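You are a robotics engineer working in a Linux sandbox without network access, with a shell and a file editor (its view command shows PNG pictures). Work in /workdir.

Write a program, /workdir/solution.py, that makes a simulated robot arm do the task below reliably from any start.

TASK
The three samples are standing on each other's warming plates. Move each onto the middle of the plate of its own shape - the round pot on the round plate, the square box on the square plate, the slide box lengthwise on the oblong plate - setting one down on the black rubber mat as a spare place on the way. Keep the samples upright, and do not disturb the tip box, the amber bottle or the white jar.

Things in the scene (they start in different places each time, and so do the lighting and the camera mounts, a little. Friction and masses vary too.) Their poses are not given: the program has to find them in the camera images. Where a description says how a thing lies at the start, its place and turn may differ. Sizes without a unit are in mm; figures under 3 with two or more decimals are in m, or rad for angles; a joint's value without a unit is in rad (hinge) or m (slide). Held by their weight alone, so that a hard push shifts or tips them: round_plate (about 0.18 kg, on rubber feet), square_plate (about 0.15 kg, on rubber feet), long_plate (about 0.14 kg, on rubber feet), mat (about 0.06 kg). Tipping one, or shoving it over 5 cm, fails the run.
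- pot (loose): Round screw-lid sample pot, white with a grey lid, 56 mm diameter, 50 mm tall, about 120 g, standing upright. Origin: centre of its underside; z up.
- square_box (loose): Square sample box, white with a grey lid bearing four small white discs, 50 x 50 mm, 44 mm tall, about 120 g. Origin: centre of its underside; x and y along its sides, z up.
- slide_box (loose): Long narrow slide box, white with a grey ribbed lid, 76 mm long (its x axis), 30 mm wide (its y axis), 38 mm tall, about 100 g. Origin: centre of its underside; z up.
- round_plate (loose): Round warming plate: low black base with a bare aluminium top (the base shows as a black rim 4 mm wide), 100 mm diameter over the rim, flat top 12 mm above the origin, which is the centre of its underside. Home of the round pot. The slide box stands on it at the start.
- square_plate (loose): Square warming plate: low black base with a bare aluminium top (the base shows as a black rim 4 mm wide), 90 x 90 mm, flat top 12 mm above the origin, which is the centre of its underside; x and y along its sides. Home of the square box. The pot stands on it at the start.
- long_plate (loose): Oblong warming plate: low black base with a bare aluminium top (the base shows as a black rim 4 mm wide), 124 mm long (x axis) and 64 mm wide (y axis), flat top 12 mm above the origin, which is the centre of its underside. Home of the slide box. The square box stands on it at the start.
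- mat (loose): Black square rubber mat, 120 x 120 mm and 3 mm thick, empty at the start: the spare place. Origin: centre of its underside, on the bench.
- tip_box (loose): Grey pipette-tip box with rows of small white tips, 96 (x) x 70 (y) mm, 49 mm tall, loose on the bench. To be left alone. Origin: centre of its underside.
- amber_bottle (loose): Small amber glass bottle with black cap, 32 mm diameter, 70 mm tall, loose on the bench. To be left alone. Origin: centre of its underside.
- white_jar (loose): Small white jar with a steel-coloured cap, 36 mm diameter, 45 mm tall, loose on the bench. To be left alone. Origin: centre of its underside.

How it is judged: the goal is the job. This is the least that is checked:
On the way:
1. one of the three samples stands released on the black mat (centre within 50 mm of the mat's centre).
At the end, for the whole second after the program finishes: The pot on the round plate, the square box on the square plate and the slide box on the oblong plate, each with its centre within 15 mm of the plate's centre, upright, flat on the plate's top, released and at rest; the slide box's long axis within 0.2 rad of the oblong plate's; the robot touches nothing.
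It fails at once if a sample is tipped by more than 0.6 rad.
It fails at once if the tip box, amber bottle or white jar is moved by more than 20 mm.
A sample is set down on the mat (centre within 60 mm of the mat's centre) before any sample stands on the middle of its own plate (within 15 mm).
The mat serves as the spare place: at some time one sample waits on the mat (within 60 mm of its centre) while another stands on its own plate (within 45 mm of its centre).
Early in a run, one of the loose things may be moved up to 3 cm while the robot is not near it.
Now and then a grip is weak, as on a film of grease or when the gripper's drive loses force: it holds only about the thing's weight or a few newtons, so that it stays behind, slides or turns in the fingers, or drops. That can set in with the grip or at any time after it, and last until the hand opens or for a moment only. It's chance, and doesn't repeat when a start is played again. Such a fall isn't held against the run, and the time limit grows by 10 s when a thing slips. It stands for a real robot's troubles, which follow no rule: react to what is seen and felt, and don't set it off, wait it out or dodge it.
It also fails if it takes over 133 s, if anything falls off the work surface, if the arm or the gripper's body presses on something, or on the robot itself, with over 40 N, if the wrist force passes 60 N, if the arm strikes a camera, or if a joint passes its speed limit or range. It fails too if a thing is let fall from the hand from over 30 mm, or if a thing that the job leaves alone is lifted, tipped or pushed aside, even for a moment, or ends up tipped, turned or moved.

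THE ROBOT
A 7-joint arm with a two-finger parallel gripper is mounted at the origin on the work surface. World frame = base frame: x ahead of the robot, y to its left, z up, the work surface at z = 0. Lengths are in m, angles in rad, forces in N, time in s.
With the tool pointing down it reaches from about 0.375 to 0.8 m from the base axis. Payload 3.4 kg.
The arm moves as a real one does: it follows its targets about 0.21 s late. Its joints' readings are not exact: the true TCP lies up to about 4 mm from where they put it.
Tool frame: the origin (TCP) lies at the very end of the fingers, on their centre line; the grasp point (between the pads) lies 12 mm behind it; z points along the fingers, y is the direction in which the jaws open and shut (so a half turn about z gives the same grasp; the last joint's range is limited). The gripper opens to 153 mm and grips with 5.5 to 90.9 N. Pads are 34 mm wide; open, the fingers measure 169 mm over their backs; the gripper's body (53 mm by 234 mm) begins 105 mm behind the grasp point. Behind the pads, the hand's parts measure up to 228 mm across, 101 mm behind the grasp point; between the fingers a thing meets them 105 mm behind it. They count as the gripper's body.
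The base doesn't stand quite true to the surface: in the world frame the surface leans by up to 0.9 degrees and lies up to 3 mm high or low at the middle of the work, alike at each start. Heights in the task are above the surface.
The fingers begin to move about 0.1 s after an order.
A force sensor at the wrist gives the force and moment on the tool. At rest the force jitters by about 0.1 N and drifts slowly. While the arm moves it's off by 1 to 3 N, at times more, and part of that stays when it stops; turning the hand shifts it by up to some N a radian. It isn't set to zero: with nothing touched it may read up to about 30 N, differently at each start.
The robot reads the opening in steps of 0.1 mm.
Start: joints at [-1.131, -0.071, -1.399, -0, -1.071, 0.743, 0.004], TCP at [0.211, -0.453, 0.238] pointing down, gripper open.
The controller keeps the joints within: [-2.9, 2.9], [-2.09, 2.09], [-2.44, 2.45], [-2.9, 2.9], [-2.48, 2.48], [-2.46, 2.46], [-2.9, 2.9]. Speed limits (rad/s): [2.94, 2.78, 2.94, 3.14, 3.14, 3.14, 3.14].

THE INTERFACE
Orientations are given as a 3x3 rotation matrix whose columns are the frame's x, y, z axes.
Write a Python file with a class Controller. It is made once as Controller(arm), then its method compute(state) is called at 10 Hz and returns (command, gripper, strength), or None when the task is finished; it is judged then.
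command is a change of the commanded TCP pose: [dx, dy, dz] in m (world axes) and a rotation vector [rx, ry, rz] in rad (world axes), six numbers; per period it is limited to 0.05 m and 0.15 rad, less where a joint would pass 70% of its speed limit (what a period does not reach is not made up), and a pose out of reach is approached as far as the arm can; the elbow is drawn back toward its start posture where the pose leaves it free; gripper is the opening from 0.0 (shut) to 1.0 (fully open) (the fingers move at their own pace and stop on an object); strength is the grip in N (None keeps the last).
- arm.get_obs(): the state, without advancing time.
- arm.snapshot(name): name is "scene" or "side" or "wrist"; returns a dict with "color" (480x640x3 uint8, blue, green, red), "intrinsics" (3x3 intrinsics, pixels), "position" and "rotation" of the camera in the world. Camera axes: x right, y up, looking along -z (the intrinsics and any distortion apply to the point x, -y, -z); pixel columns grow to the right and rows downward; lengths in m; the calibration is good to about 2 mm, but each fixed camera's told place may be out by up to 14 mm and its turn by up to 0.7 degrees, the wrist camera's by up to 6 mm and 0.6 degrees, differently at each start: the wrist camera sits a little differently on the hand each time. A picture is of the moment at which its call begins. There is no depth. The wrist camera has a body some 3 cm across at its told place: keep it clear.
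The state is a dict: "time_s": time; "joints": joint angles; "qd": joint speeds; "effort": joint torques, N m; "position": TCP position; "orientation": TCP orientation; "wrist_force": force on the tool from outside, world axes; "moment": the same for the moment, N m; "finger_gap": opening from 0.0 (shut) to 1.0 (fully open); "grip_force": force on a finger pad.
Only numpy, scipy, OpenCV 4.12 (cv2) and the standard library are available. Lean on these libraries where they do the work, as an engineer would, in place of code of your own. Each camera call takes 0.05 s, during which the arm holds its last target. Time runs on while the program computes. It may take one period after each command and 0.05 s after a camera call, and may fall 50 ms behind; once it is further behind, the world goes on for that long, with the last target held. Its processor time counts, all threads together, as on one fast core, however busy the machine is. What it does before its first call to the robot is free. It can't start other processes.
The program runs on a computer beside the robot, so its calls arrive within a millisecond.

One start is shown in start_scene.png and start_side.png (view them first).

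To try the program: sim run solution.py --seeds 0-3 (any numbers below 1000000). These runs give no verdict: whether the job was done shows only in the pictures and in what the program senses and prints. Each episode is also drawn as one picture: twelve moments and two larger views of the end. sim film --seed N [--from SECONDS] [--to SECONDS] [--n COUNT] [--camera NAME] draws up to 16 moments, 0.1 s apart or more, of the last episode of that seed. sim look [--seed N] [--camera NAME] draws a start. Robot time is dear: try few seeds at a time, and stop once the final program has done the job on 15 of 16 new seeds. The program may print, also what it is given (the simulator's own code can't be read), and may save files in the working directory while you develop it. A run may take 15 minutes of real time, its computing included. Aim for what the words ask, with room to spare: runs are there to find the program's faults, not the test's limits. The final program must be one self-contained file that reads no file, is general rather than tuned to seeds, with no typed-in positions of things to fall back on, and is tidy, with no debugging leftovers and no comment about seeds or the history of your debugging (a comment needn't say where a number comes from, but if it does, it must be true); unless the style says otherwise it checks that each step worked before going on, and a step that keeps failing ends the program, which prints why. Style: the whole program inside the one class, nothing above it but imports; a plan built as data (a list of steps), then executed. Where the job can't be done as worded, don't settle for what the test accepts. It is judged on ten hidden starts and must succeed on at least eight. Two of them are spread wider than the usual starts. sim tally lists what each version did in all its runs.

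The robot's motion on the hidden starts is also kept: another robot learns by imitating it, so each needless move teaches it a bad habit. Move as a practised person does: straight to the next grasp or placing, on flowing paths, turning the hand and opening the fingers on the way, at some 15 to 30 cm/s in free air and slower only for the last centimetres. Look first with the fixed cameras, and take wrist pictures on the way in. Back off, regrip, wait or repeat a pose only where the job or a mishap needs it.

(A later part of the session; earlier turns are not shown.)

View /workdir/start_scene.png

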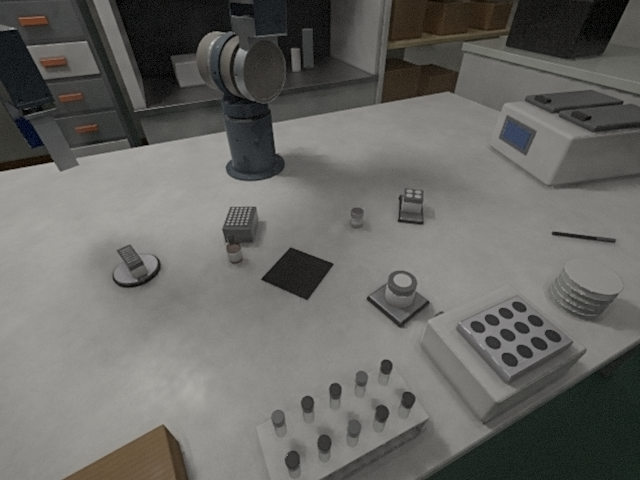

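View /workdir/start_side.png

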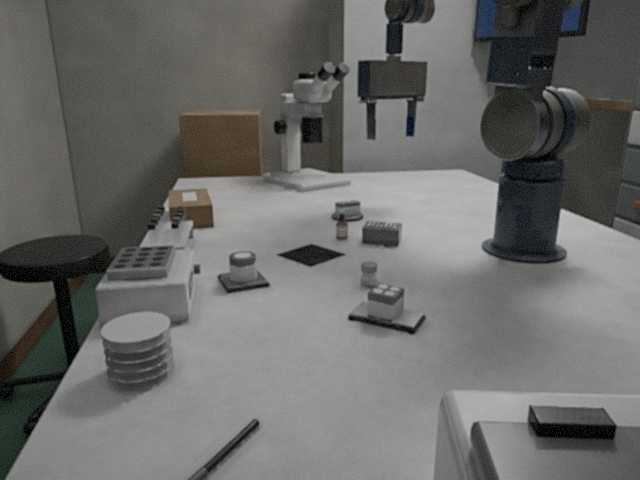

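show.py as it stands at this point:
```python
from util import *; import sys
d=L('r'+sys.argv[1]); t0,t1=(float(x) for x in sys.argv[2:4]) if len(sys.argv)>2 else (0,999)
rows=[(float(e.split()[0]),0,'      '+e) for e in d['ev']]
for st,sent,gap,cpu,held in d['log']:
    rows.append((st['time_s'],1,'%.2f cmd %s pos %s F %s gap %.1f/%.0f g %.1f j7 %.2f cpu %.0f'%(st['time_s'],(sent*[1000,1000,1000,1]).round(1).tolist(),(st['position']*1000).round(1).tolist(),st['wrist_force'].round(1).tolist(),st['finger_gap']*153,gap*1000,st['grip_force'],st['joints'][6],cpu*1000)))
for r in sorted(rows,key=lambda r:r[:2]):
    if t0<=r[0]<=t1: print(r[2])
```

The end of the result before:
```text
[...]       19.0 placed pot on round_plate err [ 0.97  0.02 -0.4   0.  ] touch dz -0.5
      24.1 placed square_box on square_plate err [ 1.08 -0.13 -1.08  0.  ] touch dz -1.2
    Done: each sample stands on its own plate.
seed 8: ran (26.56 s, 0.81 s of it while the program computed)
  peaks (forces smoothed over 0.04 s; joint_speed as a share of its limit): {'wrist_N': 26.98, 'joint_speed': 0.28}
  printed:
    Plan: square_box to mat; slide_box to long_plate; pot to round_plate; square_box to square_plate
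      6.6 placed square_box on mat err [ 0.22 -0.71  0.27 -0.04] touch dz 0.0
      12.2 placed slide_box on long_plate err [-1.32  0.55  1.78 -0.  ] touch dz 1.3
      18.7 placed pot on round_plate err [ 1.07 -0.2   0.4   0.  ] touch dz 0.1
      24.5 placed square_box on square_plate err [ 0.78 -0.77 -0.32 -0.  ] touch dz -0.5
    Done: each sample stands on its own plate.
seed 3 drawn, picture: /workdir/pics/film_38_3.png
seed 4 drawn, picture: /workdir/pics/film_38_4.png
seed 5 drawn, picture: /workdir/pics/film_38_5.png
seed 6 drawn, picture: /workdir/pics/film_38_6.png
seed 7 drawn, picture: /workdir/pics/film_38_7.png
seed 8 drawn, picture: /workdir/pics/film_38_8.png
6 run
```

```bash
cd /workdir; python3 show.py 3 10.8 14.8; echo; python3 show.py 4 14.6 18.6; echo;  python3 show.py 8 0 6.7
```

```text
10.88 cmd [520.2, -6.8, 23.9, 1.5] pos [520.2, -7.2, 26.7] F [5.9, -0.9, -0.0] gap 54.0/0 g 0.0 j7 1.64 cpu 1
10.97 cmd [520.2, -6.8, 23.9, 1.5] pos [521.3, -7.1, 26.6] F [6.1, -1.0, 0.3] gap 40.3/0 g 0.0 j7 1.64 cpu 1
      11.07 hold True [0.07, -0.2, -13.88, 0.01]
11.07 cmd [520.2, -6.8, 29.1, 1.5] pos [521.4, -7.1, 26.4] F [3.7, -0.7, 11.3] gap 30.0/0 g 16.0 j7 1.64 cpu 16
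11.22 cmd [520.2, -6.8, 44.4, 1.5] pos [521.5, -7.1, 26.4] F [3.1, -0.7, 11.8] gap 30.0/0 g 16.0 j7 1.64 cpu 1
      11.32 hold True [0.05, -0.22, -13.82, 0.01]
11.32 cmd [520.8, -6.0, 80.3, 1.5] pos [521.1, -7.1, 27.0] F [6.1, -0.8, -2.4] gap 30.0/0 g 16.0 j7 1.64 cpu 17
11.47 cmd [522.9, -3.2, 100.4, 1.5] pos [519.0, -7.1, 37.6] F [5.3, -0.6, -2.9] gap 30.0/0 g 16.0 j7 1.65 cpu 1
      11.57 hold True [0.08, -0.45, -13.87, 0.01]
11.57 cmd [529.3, 5.3, 111.8, 1.6] pos [518.7, -6.8, 55.2] F [4.7, -0.4, -1.7] gap 30.0/0 g 16.0 j7 1.64 cpu 16
11.72 cmd [534.9, 12.9, 112.0, 1.7] pos [526.4, -4.7, 89.7] F [6.8, -0.2, 0.2] gap 30.0/0 g 16.0 j7 1.62 cpu 1
      11.82 hold True [0.05, -0.01, -13.82, 0.01]
      11.82 meas long_plate False [622.48, 131.28, -0.01, 0.02] hand [529.55, -0.85, 103.63, 1.56]
11.82 cmd [543.6, 24.6, 112.0, 1.9] pos [529.5, -0.8, 103.6] F [5.7, -0.9, -1.3] gap 30.0/0 g 16.0 j7 1.58 cpu 16
11.97 cmd [549.4, 32.4, 112.0, 2.0] pos [534.9, 8.1, 113.2] F [5.5, -0.3, -1.6] gap 30.0/0 g 16.0 j7 1.49 cpu 1
      12.07 hold True [-0.08, -0.11, -13.49, 0.01]
      12.07 meas long_plate False [622.48, 131.28, -0.01, 0.02] hand [539.14, 15.16, 114.72, 1.75]
12.07 cmd [558.1, 44.2, 112.0, 2.1] pos [539.1, 15.2, 114.7] F [5.6, -1.5, -1.5] gap 30.0/0 g 16.0 j7 1.42 cpu 34
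12.22 cmd [563.9, 52.0, 112.0, 2.2] pos [547.2, 26.8, 115.3] F [4.8, -0.5, 0.0] gap 30.0/0 g 16.0 j7 1.31 cpu 1
      12.32 hold True [-0.19, -0.21, -13.25, 0.01]
      12.32 meas long_plate True [622.92, 131.72, -0.01, 0.02] hand [552.55, 34.4, 115.41, 1.99]
12.32 cmd [572.6, 63.7, 112.0, 2.3] pos [552.5, 34.4, 115.4] F [5.5, 0.1, -0.2] gap 30.0/0 g 16.0 j7 1.22 cpu 19
12.47 cmd [578.4, 71.5, 112.0, 2.4] pos [561.5, 46.3, 115.6] F [4.8, -0.9, -0.8] gap 30.0/0 g 16.0 j7 1.10 cpu 1
      12.57 hold True [-0.1, -0.15, -13.61, 0.01]
      12.57 meas long_plate True [622.44, 131.84, -0.01, 0.02] hand [566.93, 53.95, 115.59, 2.22]
12.57 cmd [587.1, 83.2, 112.0, 2.6] pos [566.9, 53.9, 115.6] F [4.9, -0.1, -1.6] gap 30.0/0 g 16.0 j7 1.02 cpu 14
12.72 cmd [592.9, 91.0, 112.0, 2.7] pos [575.9, 65.9, 115.6] F [5.8, 2.0, -0.5] gap 30.0/0 g 16.0 j7 0.90 cpu 1
      12.82 hold True [0.21, -0.25, -14.34, 0.01]
      12.82 meas long_plate True [621.94, 131.83, -0.01, 0.02] hand [581.37, 73.53, 115.62, 2.46]
12.82 cmd [601.5, 102.8, 112.0, 2.8] pos [581.4, 73.5, 115.6] F [4.3, -0.4, -1.8] gap 30.0/0 g 16.0 j7 0.81 cpu 19
12.97 cmd [607.3, 110.6, 112.0, 2.9] pos [590.4, 85.4, 115.7] F [5.2, 1.3, -1.0] gap 30.0/0 g 16.0 j7 0.69 cpu 1
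      13.07 hold True [0.15, -0.29, -14.23, 0.01]
      13.07 meas long_plate True [621.51, 131.89, -0.01, 0.02] hand [595.8, 93.11, 115.65, 2.7]
13.07 cmd [615.4, 121.7, 112.0, 3.0] pos [595.8, 93.1, 115.6] F [4.3, -1.1, -0.2] gap 30.0/0 g 16.0 j7 0.60 cpu 21
13.22 cmd [619.1, 127.3, 111.0, 3.1] pos [604.9, 105.0, 115.7] F [3.1, 0.2, -1.0] gap 30.0/0 g 16.0 j7 0.48 cpu 1
      13.32 hold True [0.2, -0.35, -14.47, 0.01]
      13.32 meas long_plate True [621.22, 131.89, -0.01, 0.01] hand [610.07, 112.45, 115.66, 2.93]
13.32 cmd [621.5, 131.2, 99.0, 3.1] pos [610.1, 112.4, 115.7] F [3.5, -0.6, 0.5] gap 30.0/0 g 16.0 j7 0.40 cpu 19
13.47 cmd [621.7, 131.6, 82.1, 3.1] pos [617.9, 122.8, 114.9] F [4.9, 0.3, -0.4] gap 30.0/0 g 16.0 j7 0.30 cpu 1
      13.57 hold True [0.21, -0.42, -14.56, 0.01]
      13.57 meas long_plate True [621.07, 131.44, -0.01, 0.02] hand [621.25, 127.24, 110.88, 3.09]
13.57 cmd [621.5, 131.3, 52.3, 3.1] pos [621.3, 127.2, 110.9] F [2.8, 0.1, -1.5] gap 30.0/0 g 10.1 j7 0.26 cpu 18
13.72 cmd [621.3, 131.0, 37.2, 3.2] pos [623.3, 130.6, 94.5] F [2.9, -0.0, -0.7] gap 29.9/0 g 16.0 j7 0.22 cpu 1
13.82 cmd [621.3, 131.0, 29.4, 3.2] pos [623.5, 131.0, 76.7] F [4.9, -1.4, -0.0] gap 29.9/0 g 16.0 j7 0.21 cpu 1
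13.93 cmd [621.3, 131.0, 27.3, 3.2] pos [620.8, 130.4, 55.7] F [3.4, 0.3, -2.7] gap 29.9/0 g 16.0 j7 0.20 cpu 1
14.03 cmd [621.3, 131.0, 26.4, 3.2] pos [618.6, 129.9, 39.9] F [1.7, 0.9, -1.9] gap 29.9/0 g 16.0 j7 0.20 cpu 1
      14.12 release slide_box [618.75, 130.41, 18.42, 3.16] on [520.05, -4.57, 0.24, 0.1]
14.12 cmd [621.3, 131.0, 33.0, 3.2] pos [619.0, 130.0, 33.0] F [-3.6, -0.4, 33.8] gap 29.9/54 g 16.0 j7 0.20 cpu 1
14.22 cmd [621.3, 131.0, 33.0, 3.2] pos [620.5, 130.3, 32.8] F [-1.1, -1.1, 17.9] gap 30.0/54 g 16.0 j7 0.20 cpu 1
14.32 cmd [621.3, 131.0, 34.7, 3.2] pos [622.6, 130.8, 32.4] F [3.8, 0.3, 0.1] gap 43.7/54 g 0.0 j7 0.20 cpu 1
14.43 cmd [621.3, 131.0, 54.3, 3.2] pos [622.3, 130.7, 32.3] F [4.0, 0.3, 0.1] gap 52.8/54 g 0.0 j7 0.20 cpu 31
      14.43 meas slide_box False [618.75, 130.41, 18.42, 3.16] hand [622.35, 130.72, 32.33, 3.15]
      14.57 meas slide_box False [618.75, 130.41, 18.42, 3.16] hand [620.88, 130.4, 33.87, 3.15]
14.57 cmd [621.3, 131.0, 88.7, 3.2] pos [620.9, 130.4, 33.9] F [3.8, -0.1, -0.7] gap 54.0/54 g 0.0 j7 0.20 cpu 35
      14.72 meas slide_box True [620.29, 130.83, 13.56, 3.16] hand [620.28, 130.28, 46.59, 3.15]
14.72 cmd [618.5, 131.8, 109.8, 3.2] pos [620.3, 130.3, 46.6] F [3.3, 0.1, -0.4] gap 54.0/54 g 0.0 j7 0.20 cpu 36

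14.67 cmd [467.8, 108.6, 23.1, 3.1] pos [466.3, 107.3, 46.9] F [-9.2, -2.6, -4.4] gap 74.0/74 g 0.0 j7 0.26 cpu 0
14.77 cmd [467.8, 108.6, 23.1, 3.1] pos [466.2, 107.5, 34.3] F [-8.9, -3.6, -5.4] gap 74.0/74 g 0.0 j7 0.26 cpu 1
14.87 cmd [467.8, 108.6, 23.1, 3.1] pos [466.4, 107.7, 27.8] F [-8.9, -2.8, -5.1] gap 74.0/0 g 0.0 j7 0.26 cpu 1
14.97 cmd [467.8, 108.6, 23.1, 3.1] pos [467.8, 108.1, 26.0] F [-9.7, -2.6, -4.4] gap 74.0/0 g 0.0 j7 0.26 cpu 1
15.07 cmd [467.8, 108.6, 23.1, 3.1] pos [468.9, 108.4, 25.8] F [-9.4, -3.0, -4.1] gap 60.3/0 g 0.0 j7 0.26 cpu 0
15.17 cmd [467.8, 108.6, 28.3, 3.1] pos [469.1, 108.5, 25.6] F [-11.2, -3.4, 6.7] gap 50.0/0 g 16.0 j7 0.26 cpu 19
      15.17 hold True [0.6, -0.16, -14.3, -3.14]
      15.17 meas square_plate True [503.4, -37.15, 0.96, 1.41] hand [469.07, 108.47, 25.59, 3.11]
15.32 cmd [467.8, 108.6, 43.5, 3.1] pos [469.1, 108.5, 25.5] F [-8.9, -2.4, -3.2] gap 50.0/0 g 14.7 j7 0.26 cpu 1
15.42 cmd [468.5, 105.6, 79.5, 3.1] pos [468.5, 108.3, 26.0] F [-8.7, -3.0, -5.5] gap 50.0/0 g 12.1 j7 0.26 cpu 19
      15.42 hold True [0.59, -0.1, -14.16, -3.14]
      15.42 meas square_plate True [503.37, -37.17, 0.96, 1.41] hand [468.46, 108.31, 26.04, 3.11]
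15.57 cmd [470.8, 96.3, 99.9, 3.1] pos [466.6, 107.9, 36.9] F [-9.5, -3.4, -6.7] gap 50.0/0 g 12.1 j7 0.26 cpu 1
15.67 cmd [477.8, 67.7, 111.7, 3.1] pos [466.4, 106.9, 54.5] F [-9.6, -3.1, -7.1] gap 50.0/0 g 12.1 j7 0.26 cpu 18
      15.67 hold True [0.33, -0.14, -13.93, -3.14]
      15.67 meas square_plate True [503.1, -37.38, 0.95, 1.41] hand [466.36, 106.86, 54.51, 3.11]
15.82 cmd [484.0, 42.3, 112.0, 3.0] pos [474.2, 100.6, 89.1] F [-10.2, -0.4, -4.1] gap 50.0/0 g 12.1 j7 0.25 cpu 0
15.92 cmd [493.6, 3.8, 112.0, 3.0] pos [477.7, 87.1, 102.8] F [-9.6, -2.4, -4.9] gap 50.0/0 g 12.1 j7 0.23 cpu 18
      15.92 hold True [0.79, -0.04, -14.02, -3.14]
      15.92 meas square_plate True [502.7, -37.61, 0.95, 1.41] hand [477.69, 87.14, 102.76, 3.09]
16.07 cmd [498.8, -17.1, 111.0, 3.0] pos [483.9, 56.6, 111.9] F [-11.5, -2.4, -4.6] gap 50.0/0 g 12.1 j7 0.20 cpu 1
16.17 cmd [503.2, -34.3, 99.0, 3.0] pos [488.4, 33.1, 113.7] F [-10.6, -2.0, -4.9] gap 50.0/0 g 12.1 j7 0.17 cpu 14
      16.17 hold True [0.64, -0.07, -14.05, -3.14]
      16.17 meas square_plate True [502.79, -37.57, 0.95, 1.41] hand [488.45, 33.1, 113.69, 3.04]
16.32 cmd [503.9, -37.2, 82.1, 3.0] pos [496.9, -2.1, 113.6] F [-9.6, -4.1, -4.9] gap 50.0/0 g 12.1 j7 0.13 cpu 1
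16.42 cmd [503.9, -37.4, 52.3, 3.0] pos [501.2, -18.7, 109.7] F [-10.2, -3.0, -3.9] gap 50.0/0 g 12.1 j7 0.11 cpu 19
      16.42 hold True [0.71, -0.1, -14.2, -3.14]
      16.42 meas square_plate True [503.12, -37.36, 0.95, 1.41] hand [501.21, -18.67, 109.67, 3.0]
16.57 cmd [503.9, -37.4, 37.2, 3.0] pos [504.3, -32.8, 92.8] F [-9.7, -5.8, -4.6] gap 50.0/0 g 12.1 j7 0.10 cpu 1
16.67 cmd [503.9, -37.4, 29.6, 3.0] pos [505.1, -35.5, 75.4] F [-8.4, -4.2, -4.8] gap 50.0/0 g 12.1 j7 0.09 cpu 1
16.77 cmd [503.9, -37.4, 27.7, 3.0] pos [502.8, -36.1, 55.2] F [-8.7, -2.7, -5.7] gap 50.0/0 g 12.1 j7 0.09 cpu 0
16.87 cmd [503.9, -37.4, 26.8, 3.0] pos [500.8, -36.4, 40.0] F [-10.3, -1.8, -6.2] gap 50.0/0 g 12.1 j7 0.09 cpu 1
16.97 cmd [503.9, -37.4, 25.9, 3.0] pos [501.7, -36.8, 32.8] F [-10.2, -2.7, -5.5] gap 50.0/0 g 12.1 j7 0.09 cpu 1
17.07 cmd [503.9, -37.4, 25.0, 3.0] pos [504.0, -37.3, 30.8] F [-9.5, -2.7, -5.0] gap 50.0/0 g 12.1 j7 0.09 cpu 1
17.17 cmd [503.9, -37.4, 24.2, 3.0] pos [505.2, -37.6, 29.8] F [-10.0, -2.6, -4.8] gap 50.0/0 g 12.1 j7 0.09 cpu 1
17.27 cmd [503.9, -37.4, 23.3, 3.0] pos [505.2, -37.7, 28.3] F [-10.1, -3.2, -5.0] gap 50.0/0 g 12.1 j7 0.09 cpu 1
17.37 cmd [503.9, -37.4, 22.4, 3.0] pos [504.6, -37.7, 26.6] F [-10.1, -2.8, -4.8] gap 50.0/0 g 12.1 j7 0.09 cpu 1
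17.47 cmd [503.9, -37.4, 21.5, 3.0] pos [504.4, -37.7, 25.4] F [-9.6, -2.8, -2.9] gap 50.0/0 g 12.1 j7 0.09 cpu 0
17.57 cmd [503.9, -37.4, 20.6, 3.0] pos [504.5, -37.7, 24.4] F [-10.0, -2.2, -2.7] gap 50.0/0 g 12.1 j7 0.09 cpu 1
17.67 cmd [503.9, -37.4, 20.0, 3.0] pos [504.5, -37.7, 23.4] F [-9.3, -2.2, -2.9] gap 50.0/0 g 12.1 j7 0.09 cpu 1
17.77 cmd [503.9, -37.4, 20.0, 3.0] pos [504.3, -37.7, 22.4] F [-9.3, -2.3, -2.8] gap 50.0/0 g 12.1 j7 0.09 cpu 1
17.87 cmd [503.9, -37.4, 20.0, 3.0] pos [504.1, -37.7, 21.5] F [-9.7, -2.2, -2.9] gap 50.0/0 g 12.1 j7 0.09 cpu 1
17.97 cmd [503.9, -37.4, 20.0, 3.0] pos [504.0, -37.7, 20.9] F [-9.9, -2.2, -2.7] gap 50.0/0 g 12.1 j7 0.09 cpu 1
18.07 cmd [503.9, -37.4, 20.0, 3.0] pos [504.0, -37.7, 20.8] F [-9.8, -2.2, -2.7] gap 50.0/0 g 12.1 j7 0.09 cpu 1
18.17 cmd [503.9, -37.4, 20.7, 3.0] pos [504.0, -37.7, 20.7] F [-10.0, -2.2, -2.8] gap 50.0/74 g 12.1 j7 0.09 cpu 1
      18.17 release square_box [503.31, -37.51, 6.54, -0.16] on [465.84, 109.44, -1.05, -0.04]
18.27 cmd [503.9, -37.4, 20.7, 3.0] pos [504.0, -37.7, 20.7] F [-10.0, -2.4, -2.8] gap 50.0/74 g 12.1 j7 0.09 cpu 1
18.37 cmd [503.9, -37.4, 22.3, 3.0] pos [504.0, -37.7, 20.7] F [-10.0, -3.0, -4.1] gap 63.7/74 g 0.0 j7 0.09 cpu 1
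18.47 cmd [503.9, -37.4, 40.9, 3.0] pos [504.0, -37.8, 20.7] F [-9.9, -2.8, -4.0] gap 72.8/74 g 0.0 j7 0.09 cpu 13
      18.47 meas square_box True [503.93, -37.54, 11.98, -0.16] hand [504.01, -37.77, 20.71, 2.98]

      0.00 survey mat [493.0, 0.0, 0.0, 1.31]
      0.00 survey square_plate [467.0, 299.0, 0.0, 1.53]
      0.00 survey pot [467.0, 295.0, 12.0, 0.0]
      0.00 survey long_plate [525.0, -143.0, 0.0, 2.82]
      0.00 survey square_box [523.0, -141.0, 12.0, 1.3]
      0.00 survey round_plate [676.0, 84.0, 0.0, -0.1]
      0.00 survey slide_box [672.0, 84.0, 12.0, 2.47]
      0.00 survey tip_box [470.0, -321.0, 0.0, 3.11]
      0.00 survey amber_bottle [419.0, -140.0, 0.0, 0.1]
      0.00 survey white_jar [455.0, 129.0, 0.0, -0.1]
0.00 cmd [211.5, -452.2, 237.6, 2.0] pos [210.9, -452.8, 237.8] F [-0.2, 0.7, 9.7] gap 153.0/74 g 0.0 j7 0.00 cpu 922
1.06 cmd [215.4, -448.4, 236.0, 2.0] pos [210.9, -452.8, 237.8] F [-0.2, 0.5, 9.7] gap 153.0/74 g 0.0 j7 0.00 cpu 1
1.16 cmd [224.6, -439.2, 232.3, 2.0] pos [211.1, -452.7, 237.8] F [-0.1, 0.8, 9.6] gap 139.3/74 g 0.0 j7 0.00 cpu 1
1.26 cmd [239.0, -424.7, 226.5, 2.1] pos [213.1, -451.4, 237.3] F [-0.3, 0.6, 9.2] gap 118.0/74 g 0.0 j7 0.00 cpu 1
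1.36 cmd [256.8, -406.9, 219.3, 2.1] pos [218.4, -446.4, 235.5] F [0.9, -0.0, 10.2] gap 96.0/74 g 0.0 j7 0.00 cpu 1
1.46 cmd [275.2, -388.6, 211.9, 2.2] pos [228.3, -436.7, 231.6] F [-1.4, -1.0, 10.0] gap 77.9/74 g 0.0 j7 0.00 cpu 1
1.56 cmd [293.6, -370.2, 204.5, 2.2] pos [242.3, -422.7, 225.9] F [0.5, 1.0, 10.9] gap 74.4/74 g 0.0 j7 0.00 cpu 1
1.66 cmd [311.9, -351.9, 197.1, 2.3] pos [258.7, -406.3, 219.3] F [-0.3, -0.2, 9.7] gap 74.0/74 g 0.0 j7 0.00 cpu 1
1.76 cmd [330.3, -333.5, 189.7, 2.3] pos [276.4, -388.6, 212.2] F [1.2, 0.5, 8.3] gap 74.0/74 g 0.0 j7 0.01 cpu 1
1.86 cmd [348.7, -315.2, 182.3, 2.4] pos [294.5, -370.5, 204.9] F [0.4, 1.1, 9.0] gap 74.0/74 g 0.0 j7 0.01 cpu 1
1.96 cmd [367.0, -296.8, 174.9, 2.4] pos [312.6, -352.2, 197.6] F [2.7, 0.4, 9.8] gap 74.0/74 g 0.0 j7 0.01 cpu 1
2.06 cmd [385.4, -278.5, 167.5, 2.5] pos [330.4, -333.6, 190.1] F [1.9, 0.1, 8.9] gap 74.0/74 g 0.0 j7 0.02 cpu 1
2.16 cmd [403.8, -260.1, 160.1, 2.5] pos [348.7, -315.3, 183.1] F [3.0, -0.7, 9.2] gap 74.0/74 g 0.0 j7 0.02 cpu 1
2.26 cmd [422.1, -241.8, 152.7, 2.6] pos [367.1, -297.1, 176.0] F [4.3, 0.5, 9.1] gap 74.0/74 g 0.0 j7 0.03 cpu 1
2.36 cmd [440.5, -223.4, 145.3, 2.6] pos [385.3, -278.8, 168.6] F [5.1, -0.1, 9.4] gap 74.0/74 g 0.0 j7 0.03 cpu 1
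2.46 cmd [466.8, -195.7, 134.1, 2.7] pos [403.5, -260.5, 161.2] F [4.2, -0.2, 8.2] gap 74.0/74 g 0.0 j7 0.03 cpu 41
      2.46 meas long_plate True [502.4, -140.44, -0.0, 2.8] hand [403.53, -260.47, 161.22, 2.54]
      2.46 meas square_box True [502.22, -137.7, 10.12, 1.25] hand [403.53, -260.47, 161.22, 2.54]
2.61 cmd [481.5, -176.9, 126.8, 2.8] pos [428.1, -234.3, 150.1] F [3.3, -1.3, 8.8] gap 74.0/74 g 0.0 j7 0.03 cpu 1
2.71 cmd [496.1, -152.4, 114.4, 2.8] pos [445.4, -217.1, 143.3] F [3.9, -0.5, 9.3] gap 74.0/74 g 0.0 j7 0.03 cpu 13
      2.71 meas long_plate True [502.47, -140.17, -0.0, 2.8] hand [445.42, -217.12, 143.25, 2.66]
      2.71 meas square_box True [502.07, -137.85, 10.66, 1.25] hand [445.42, -217.12, 143.25, 2.66]
2.86 cmd [500.5, -142.5, 101.0, 2.8] pos [469.7, -189.2, 132.1] F [5.1, -2.1, 10.3] gap 74.0/74 g 0.0 j7 0.03 cpu 1
2.96 cmd [502.2, -137.8, 72.3, 2.8] pos [482.5, -172.3, 124.4] F [5.4, -0.3, 8.8] gap 74.0/74 g 0.0 j7 0.04 cpu 12
      2.96 meas long_plate True [502.54, -139.74, -0.0, 2.8] hand [482.52, -172.29, 124.37, 2.76]
      2.96 meas square_box True [501.62, -137.84, 10.5, 1.25] hand [482.52, -172.29, 124.37, 2.76]
3.11 cmd [502.2, -137.7, 51.6, 2.8] pos [495.7, -151.2, 109.5] F [4.7, -1.6, 11.3] gap 74.0/74 g 0.0 j7 0.05 cpu 0
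3.21 cmd [501.8, -138.0, 29.1, 2.8] pos [501.1, -144.7, 94.6] F [6.1, 1.0, 11.0] gap 74.0/74 g 0.0 j7 0.05 cpu 12
      3.21 meas long_plate True [502.49, -139.82, -0.0, 2.79] hand [501.09, -144.71, 94.62, 2.81]
      3.21 meas square_box True [501.34, -138.25, 10.26, 1.25] hand [501.09, -144.71, 94.62, 2.81]
3.36 cmd [501.4, -138.2, 23.1, 2.8] pos [499.7, -139.9, 64.2] F [5.6, 0.3, 7.5] gap 74.0/74 g 0.0 j7 0.05 cpu 1
3.46 cmd [501.3, -138.2, 22.3, 2.8] pos [500.1, -139.3, 47.4] F [4.2, 0.2, 9.2] gap 74.0/74 g 0.0 j7 0.06 cpu 1
3.56 cmd [501.3, -138.2, 22.3, 2.8] pos [499.9, -139.1, 34.3] F [4.6, 0.5, 8.7] gap 74.0/74 g 0.0 j7 0.06 cpu 1
3.66 cmd [501.3, -138.2, 22.3, 2.8] pos [499.9, -138.9, 27.3] F [5.2, -0.5, 9.4] gap 74.0/0 g 0.0 j7 0.06 cpu 1
3.76 cmd [501.3, -138.2, 22.3, 2.8] pos [501.2, -139.0, 25.3] F [5.1, -0.4, 9.7] gap 74.0/0 g 0.0 j7 0.06 cpu 0
3.86 cmd [501.3, -138.2, 22.3, 2.8] pos [502.4, -139.1, 25.1] F [5.5, -0.6, 9.8] gap 60.3/0 g 0.0 j7 0.06 cpu 1
3.96 cmd [501.8, -138.1, 27.4, 2.8] pos [502.6, -139.1, 24.9] F [2.7, -0.3, 20.6] gap 50.0/0 g 16.0 j7 0.06 cpu 41
      3.96 hold True [1.05, -0.45, -13.88, -1.57]
      3.96 meas mat True [482.93, 7.27, -0.99, 1.29] hand [502.62, -139.09, 24.87, 2.82]
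4.11 cmd [503.2, -137.6, 42.6, 2.8] pos [502.6, -139.1, 24.9] F [2.1, -0.4, 20.8] gap 50.0/0 g 16.0 j7 0.06 cpu 1
4.21 cmd [506.3, -133.3, 78.6, 2.8] pos [502.4, -138.9, 25.5] F [4.9, -0.5, 7.4] gap 50.0/0 g 16.0 j7 0.06 cpu 21
      4.21 hold True [1.07, -0.46, -13.95, -1.57]
      4.21 meas mat True [482.91, 7.05, -0.72, 1.29] hand [502.44, -138.93, 25.47, 2.82]
4.36 cmd [507.0, -122.9, 99.4, 2.8] pos [501.5, -137.8, 36.0] F [4.9, -0.3, 6.2] gap 50.0/0 g 16.0 j7 0.06 cpu 1
4.46 cmd [503.6, -93.3, 111.7, 2.8] pos [502.5, -135.8, 53.5] F [4.7, -1.9, 7.6] gap 50.0/0 g 16.0 j7 0.06 cpu 17
      4.46 hold True [0.79, -0.45, -13.78, -1.57]
      4.46 meas mat True [482.69, 7.7, -0.78, 1.29] hand [502.5, -135.78, 53.49, 2.82]
4.61 cmd [498.8, -67.5, 112.0, 2.8] pos [510.5, -128.4, 88.4] F [5.6, -1.3, 12.1] gap 50.0/0 g 16.0 j7 0.08 cpu 1
4.71 cmd [491.1, -29.2, 112.0, 2.8] pos [509.9, -114.3, 102.4] F [4.9, -1.4, 8.8] gap 50.0/0 g 16.0 j7 0.11 cpu 37
      4.71 hold True [1.28, -0.45, -13.97, -1.57]
      4.71 meas mat False [482.69, 7.7, -0.78, 1.29] hand [509.92, -114.27, 102.42, 2.82]
4.86 cmd [487.1, -9.8, 111.1, 2.8] pos [504.2, -82.5, 111.6] F [6.2, -0.2, 11.4] gap 50.0/0 g 16.0 j7 0.16 cpu 1
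4.96 cmd [483.3, 5.4, 98.7, 2.8] pos [499.0, -58.6, 113.4] F [3.2, 0.8, 8.3] gap 50.0/0 g 16.0 j7 0.21 cpu 15
      4.96 hold True [1.09, -0.46, -13.93, -1.57]
      4.96 meas mat True [480.91, 8.99, -2.68, 1.29] hand [499.01, -58.62, 113.44, 2.82]
5.11 cmd [481.9, 8.1, 81.1, 2.8] pos [491.6, -24.5, 113.4] F [3.3, 1.5, 8.7] gap 50.0/0 g 16.0 j7 0.27 cpu 1
5.21 cmd [481.7, 7.8, 49.7, 2.8] pos [489.4, -9.4, 109.3] F [5.0, 0.2, 10.0] gap 50.0/0 g 16.0 j7 0.30 cpu 13
      5.21 hold True [1.2, -0.45, -14.12, -1.57]
      5.21 meas mat True [480.67, 8.05, -1.75, 1.29] hand [489.43, -9.37, 109.33, 2.82]
5.36 cmd [481.7, 7.3, 32.1, 2.8] pos [484.5, 3.0, 91.4] F [3.4, -0.5, 9.0] gap 50.0/0 g 16.0 j7 0.33 cpu 0
5.46 cmd [481.7, 7.2, 18.1, 2.8] pos [484.3, 5.2, 73.7] F [5.5, -0.4, 9.1] gap 50.0/0 g 16.0 j7 0.34 cpu 13
      5.46 hold True [1.11, -0.44, -14.08, -1.57]
      5.46 meas mat True [480.95, 7.59, -2.1, 1.29] hand [484.25, 5.2, 73.68, 2.82]
5.61 cmd [481.7, 7.2, 16.1, 2.8] pos [479.8, 5.5, 43.5] F [4.4, -1.8, 7.8] gap 50.0/0 g 16.0 j7 0.34 cpu 1
5.71 cmd [481.7, 7.2, 15.3, 2.8] pos [479.8, 5.7, 30.6] F [4.9, -0.5, 7.0] gap 50.0/0 g 16.0 j7 0.34 cpu 1
5.81 cmd [481.7, 7.2, 14.4, 2.8] pos [480.7, 6.1, 22.9] F [5.6, 0.5, 8.3] gap 50.0/0 g 16.0 j7 0.34 cpu 1
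5.91 cmd [481.7, 7.2, 13.5, 2.8] pos [481.8, 6.4, 19.5] F [4.6, -0.3, 8.5] gap 50.0/0 g 16.0 j7 0.34 cpu 1
6.01 cmd [481.7, 7.2, 12.6, 2.8] pos [482.7, 6.6, 17.9] F [5.2, -0.3, 8.8] gap 50.0/0 g 16.0 j7 0.34 cpu 1
6.11 cmd [481.7, 7.2, 11.7, 2.8] pos [482.8, 6.7, 16.6] F [4.8, -0.6, 9.1] gap 50.0/0 g 16.0 j7 0.34 cpu 1
6.21 cmd [481.7, 7.2, 10.8, 2.8] pos [482.6, 6.8, 15.2] F [4.5, -0.2, 9.1] gap 50.0/0 g 16.0 j7 0.34 cpu 1
6.31 cmd [481.7, 7.2, 15.0, 2.8] pos [482.5, 6.8, 15.0] F [-0.2, -0.5, 30.6] gap 50.0/74 g 16.0 j7 0.34 cpu 1
      6.31 release square_box [481.59, 7.61, 0.92, 1.25] on [502.49, -139.82, -1.74, 2.79]
6.41 cmd [481.7, 7.2, 15.0, 2.8] pos [482.5, 6.8, 15.0] F [-1.6, -0.4, 37.0] gap 50.0/74 g 16.0 j7 0.34 cpu 1
6.51 cmd [481.7, 7.2, 16.5, 2.8] pos [483.1, 6.9, 14.5] F [5.5, -0.5, 10.0] gap 63.7/74 g 0.0 j7 0.34 cpu 1
6.61 cmd [481.7, 7.2, 34.6, 2.8] pos [482.8, 6.9, 14.5] F [5.4, -0.2, 10.0] gap 72.8/74 g 0.0 j7 0.34 cpu 10
      6.61 meas square_box True [481.69, 7.6, 1.17, 1.25] hand [482.76, 6.86, 14.51, 2.82]
```

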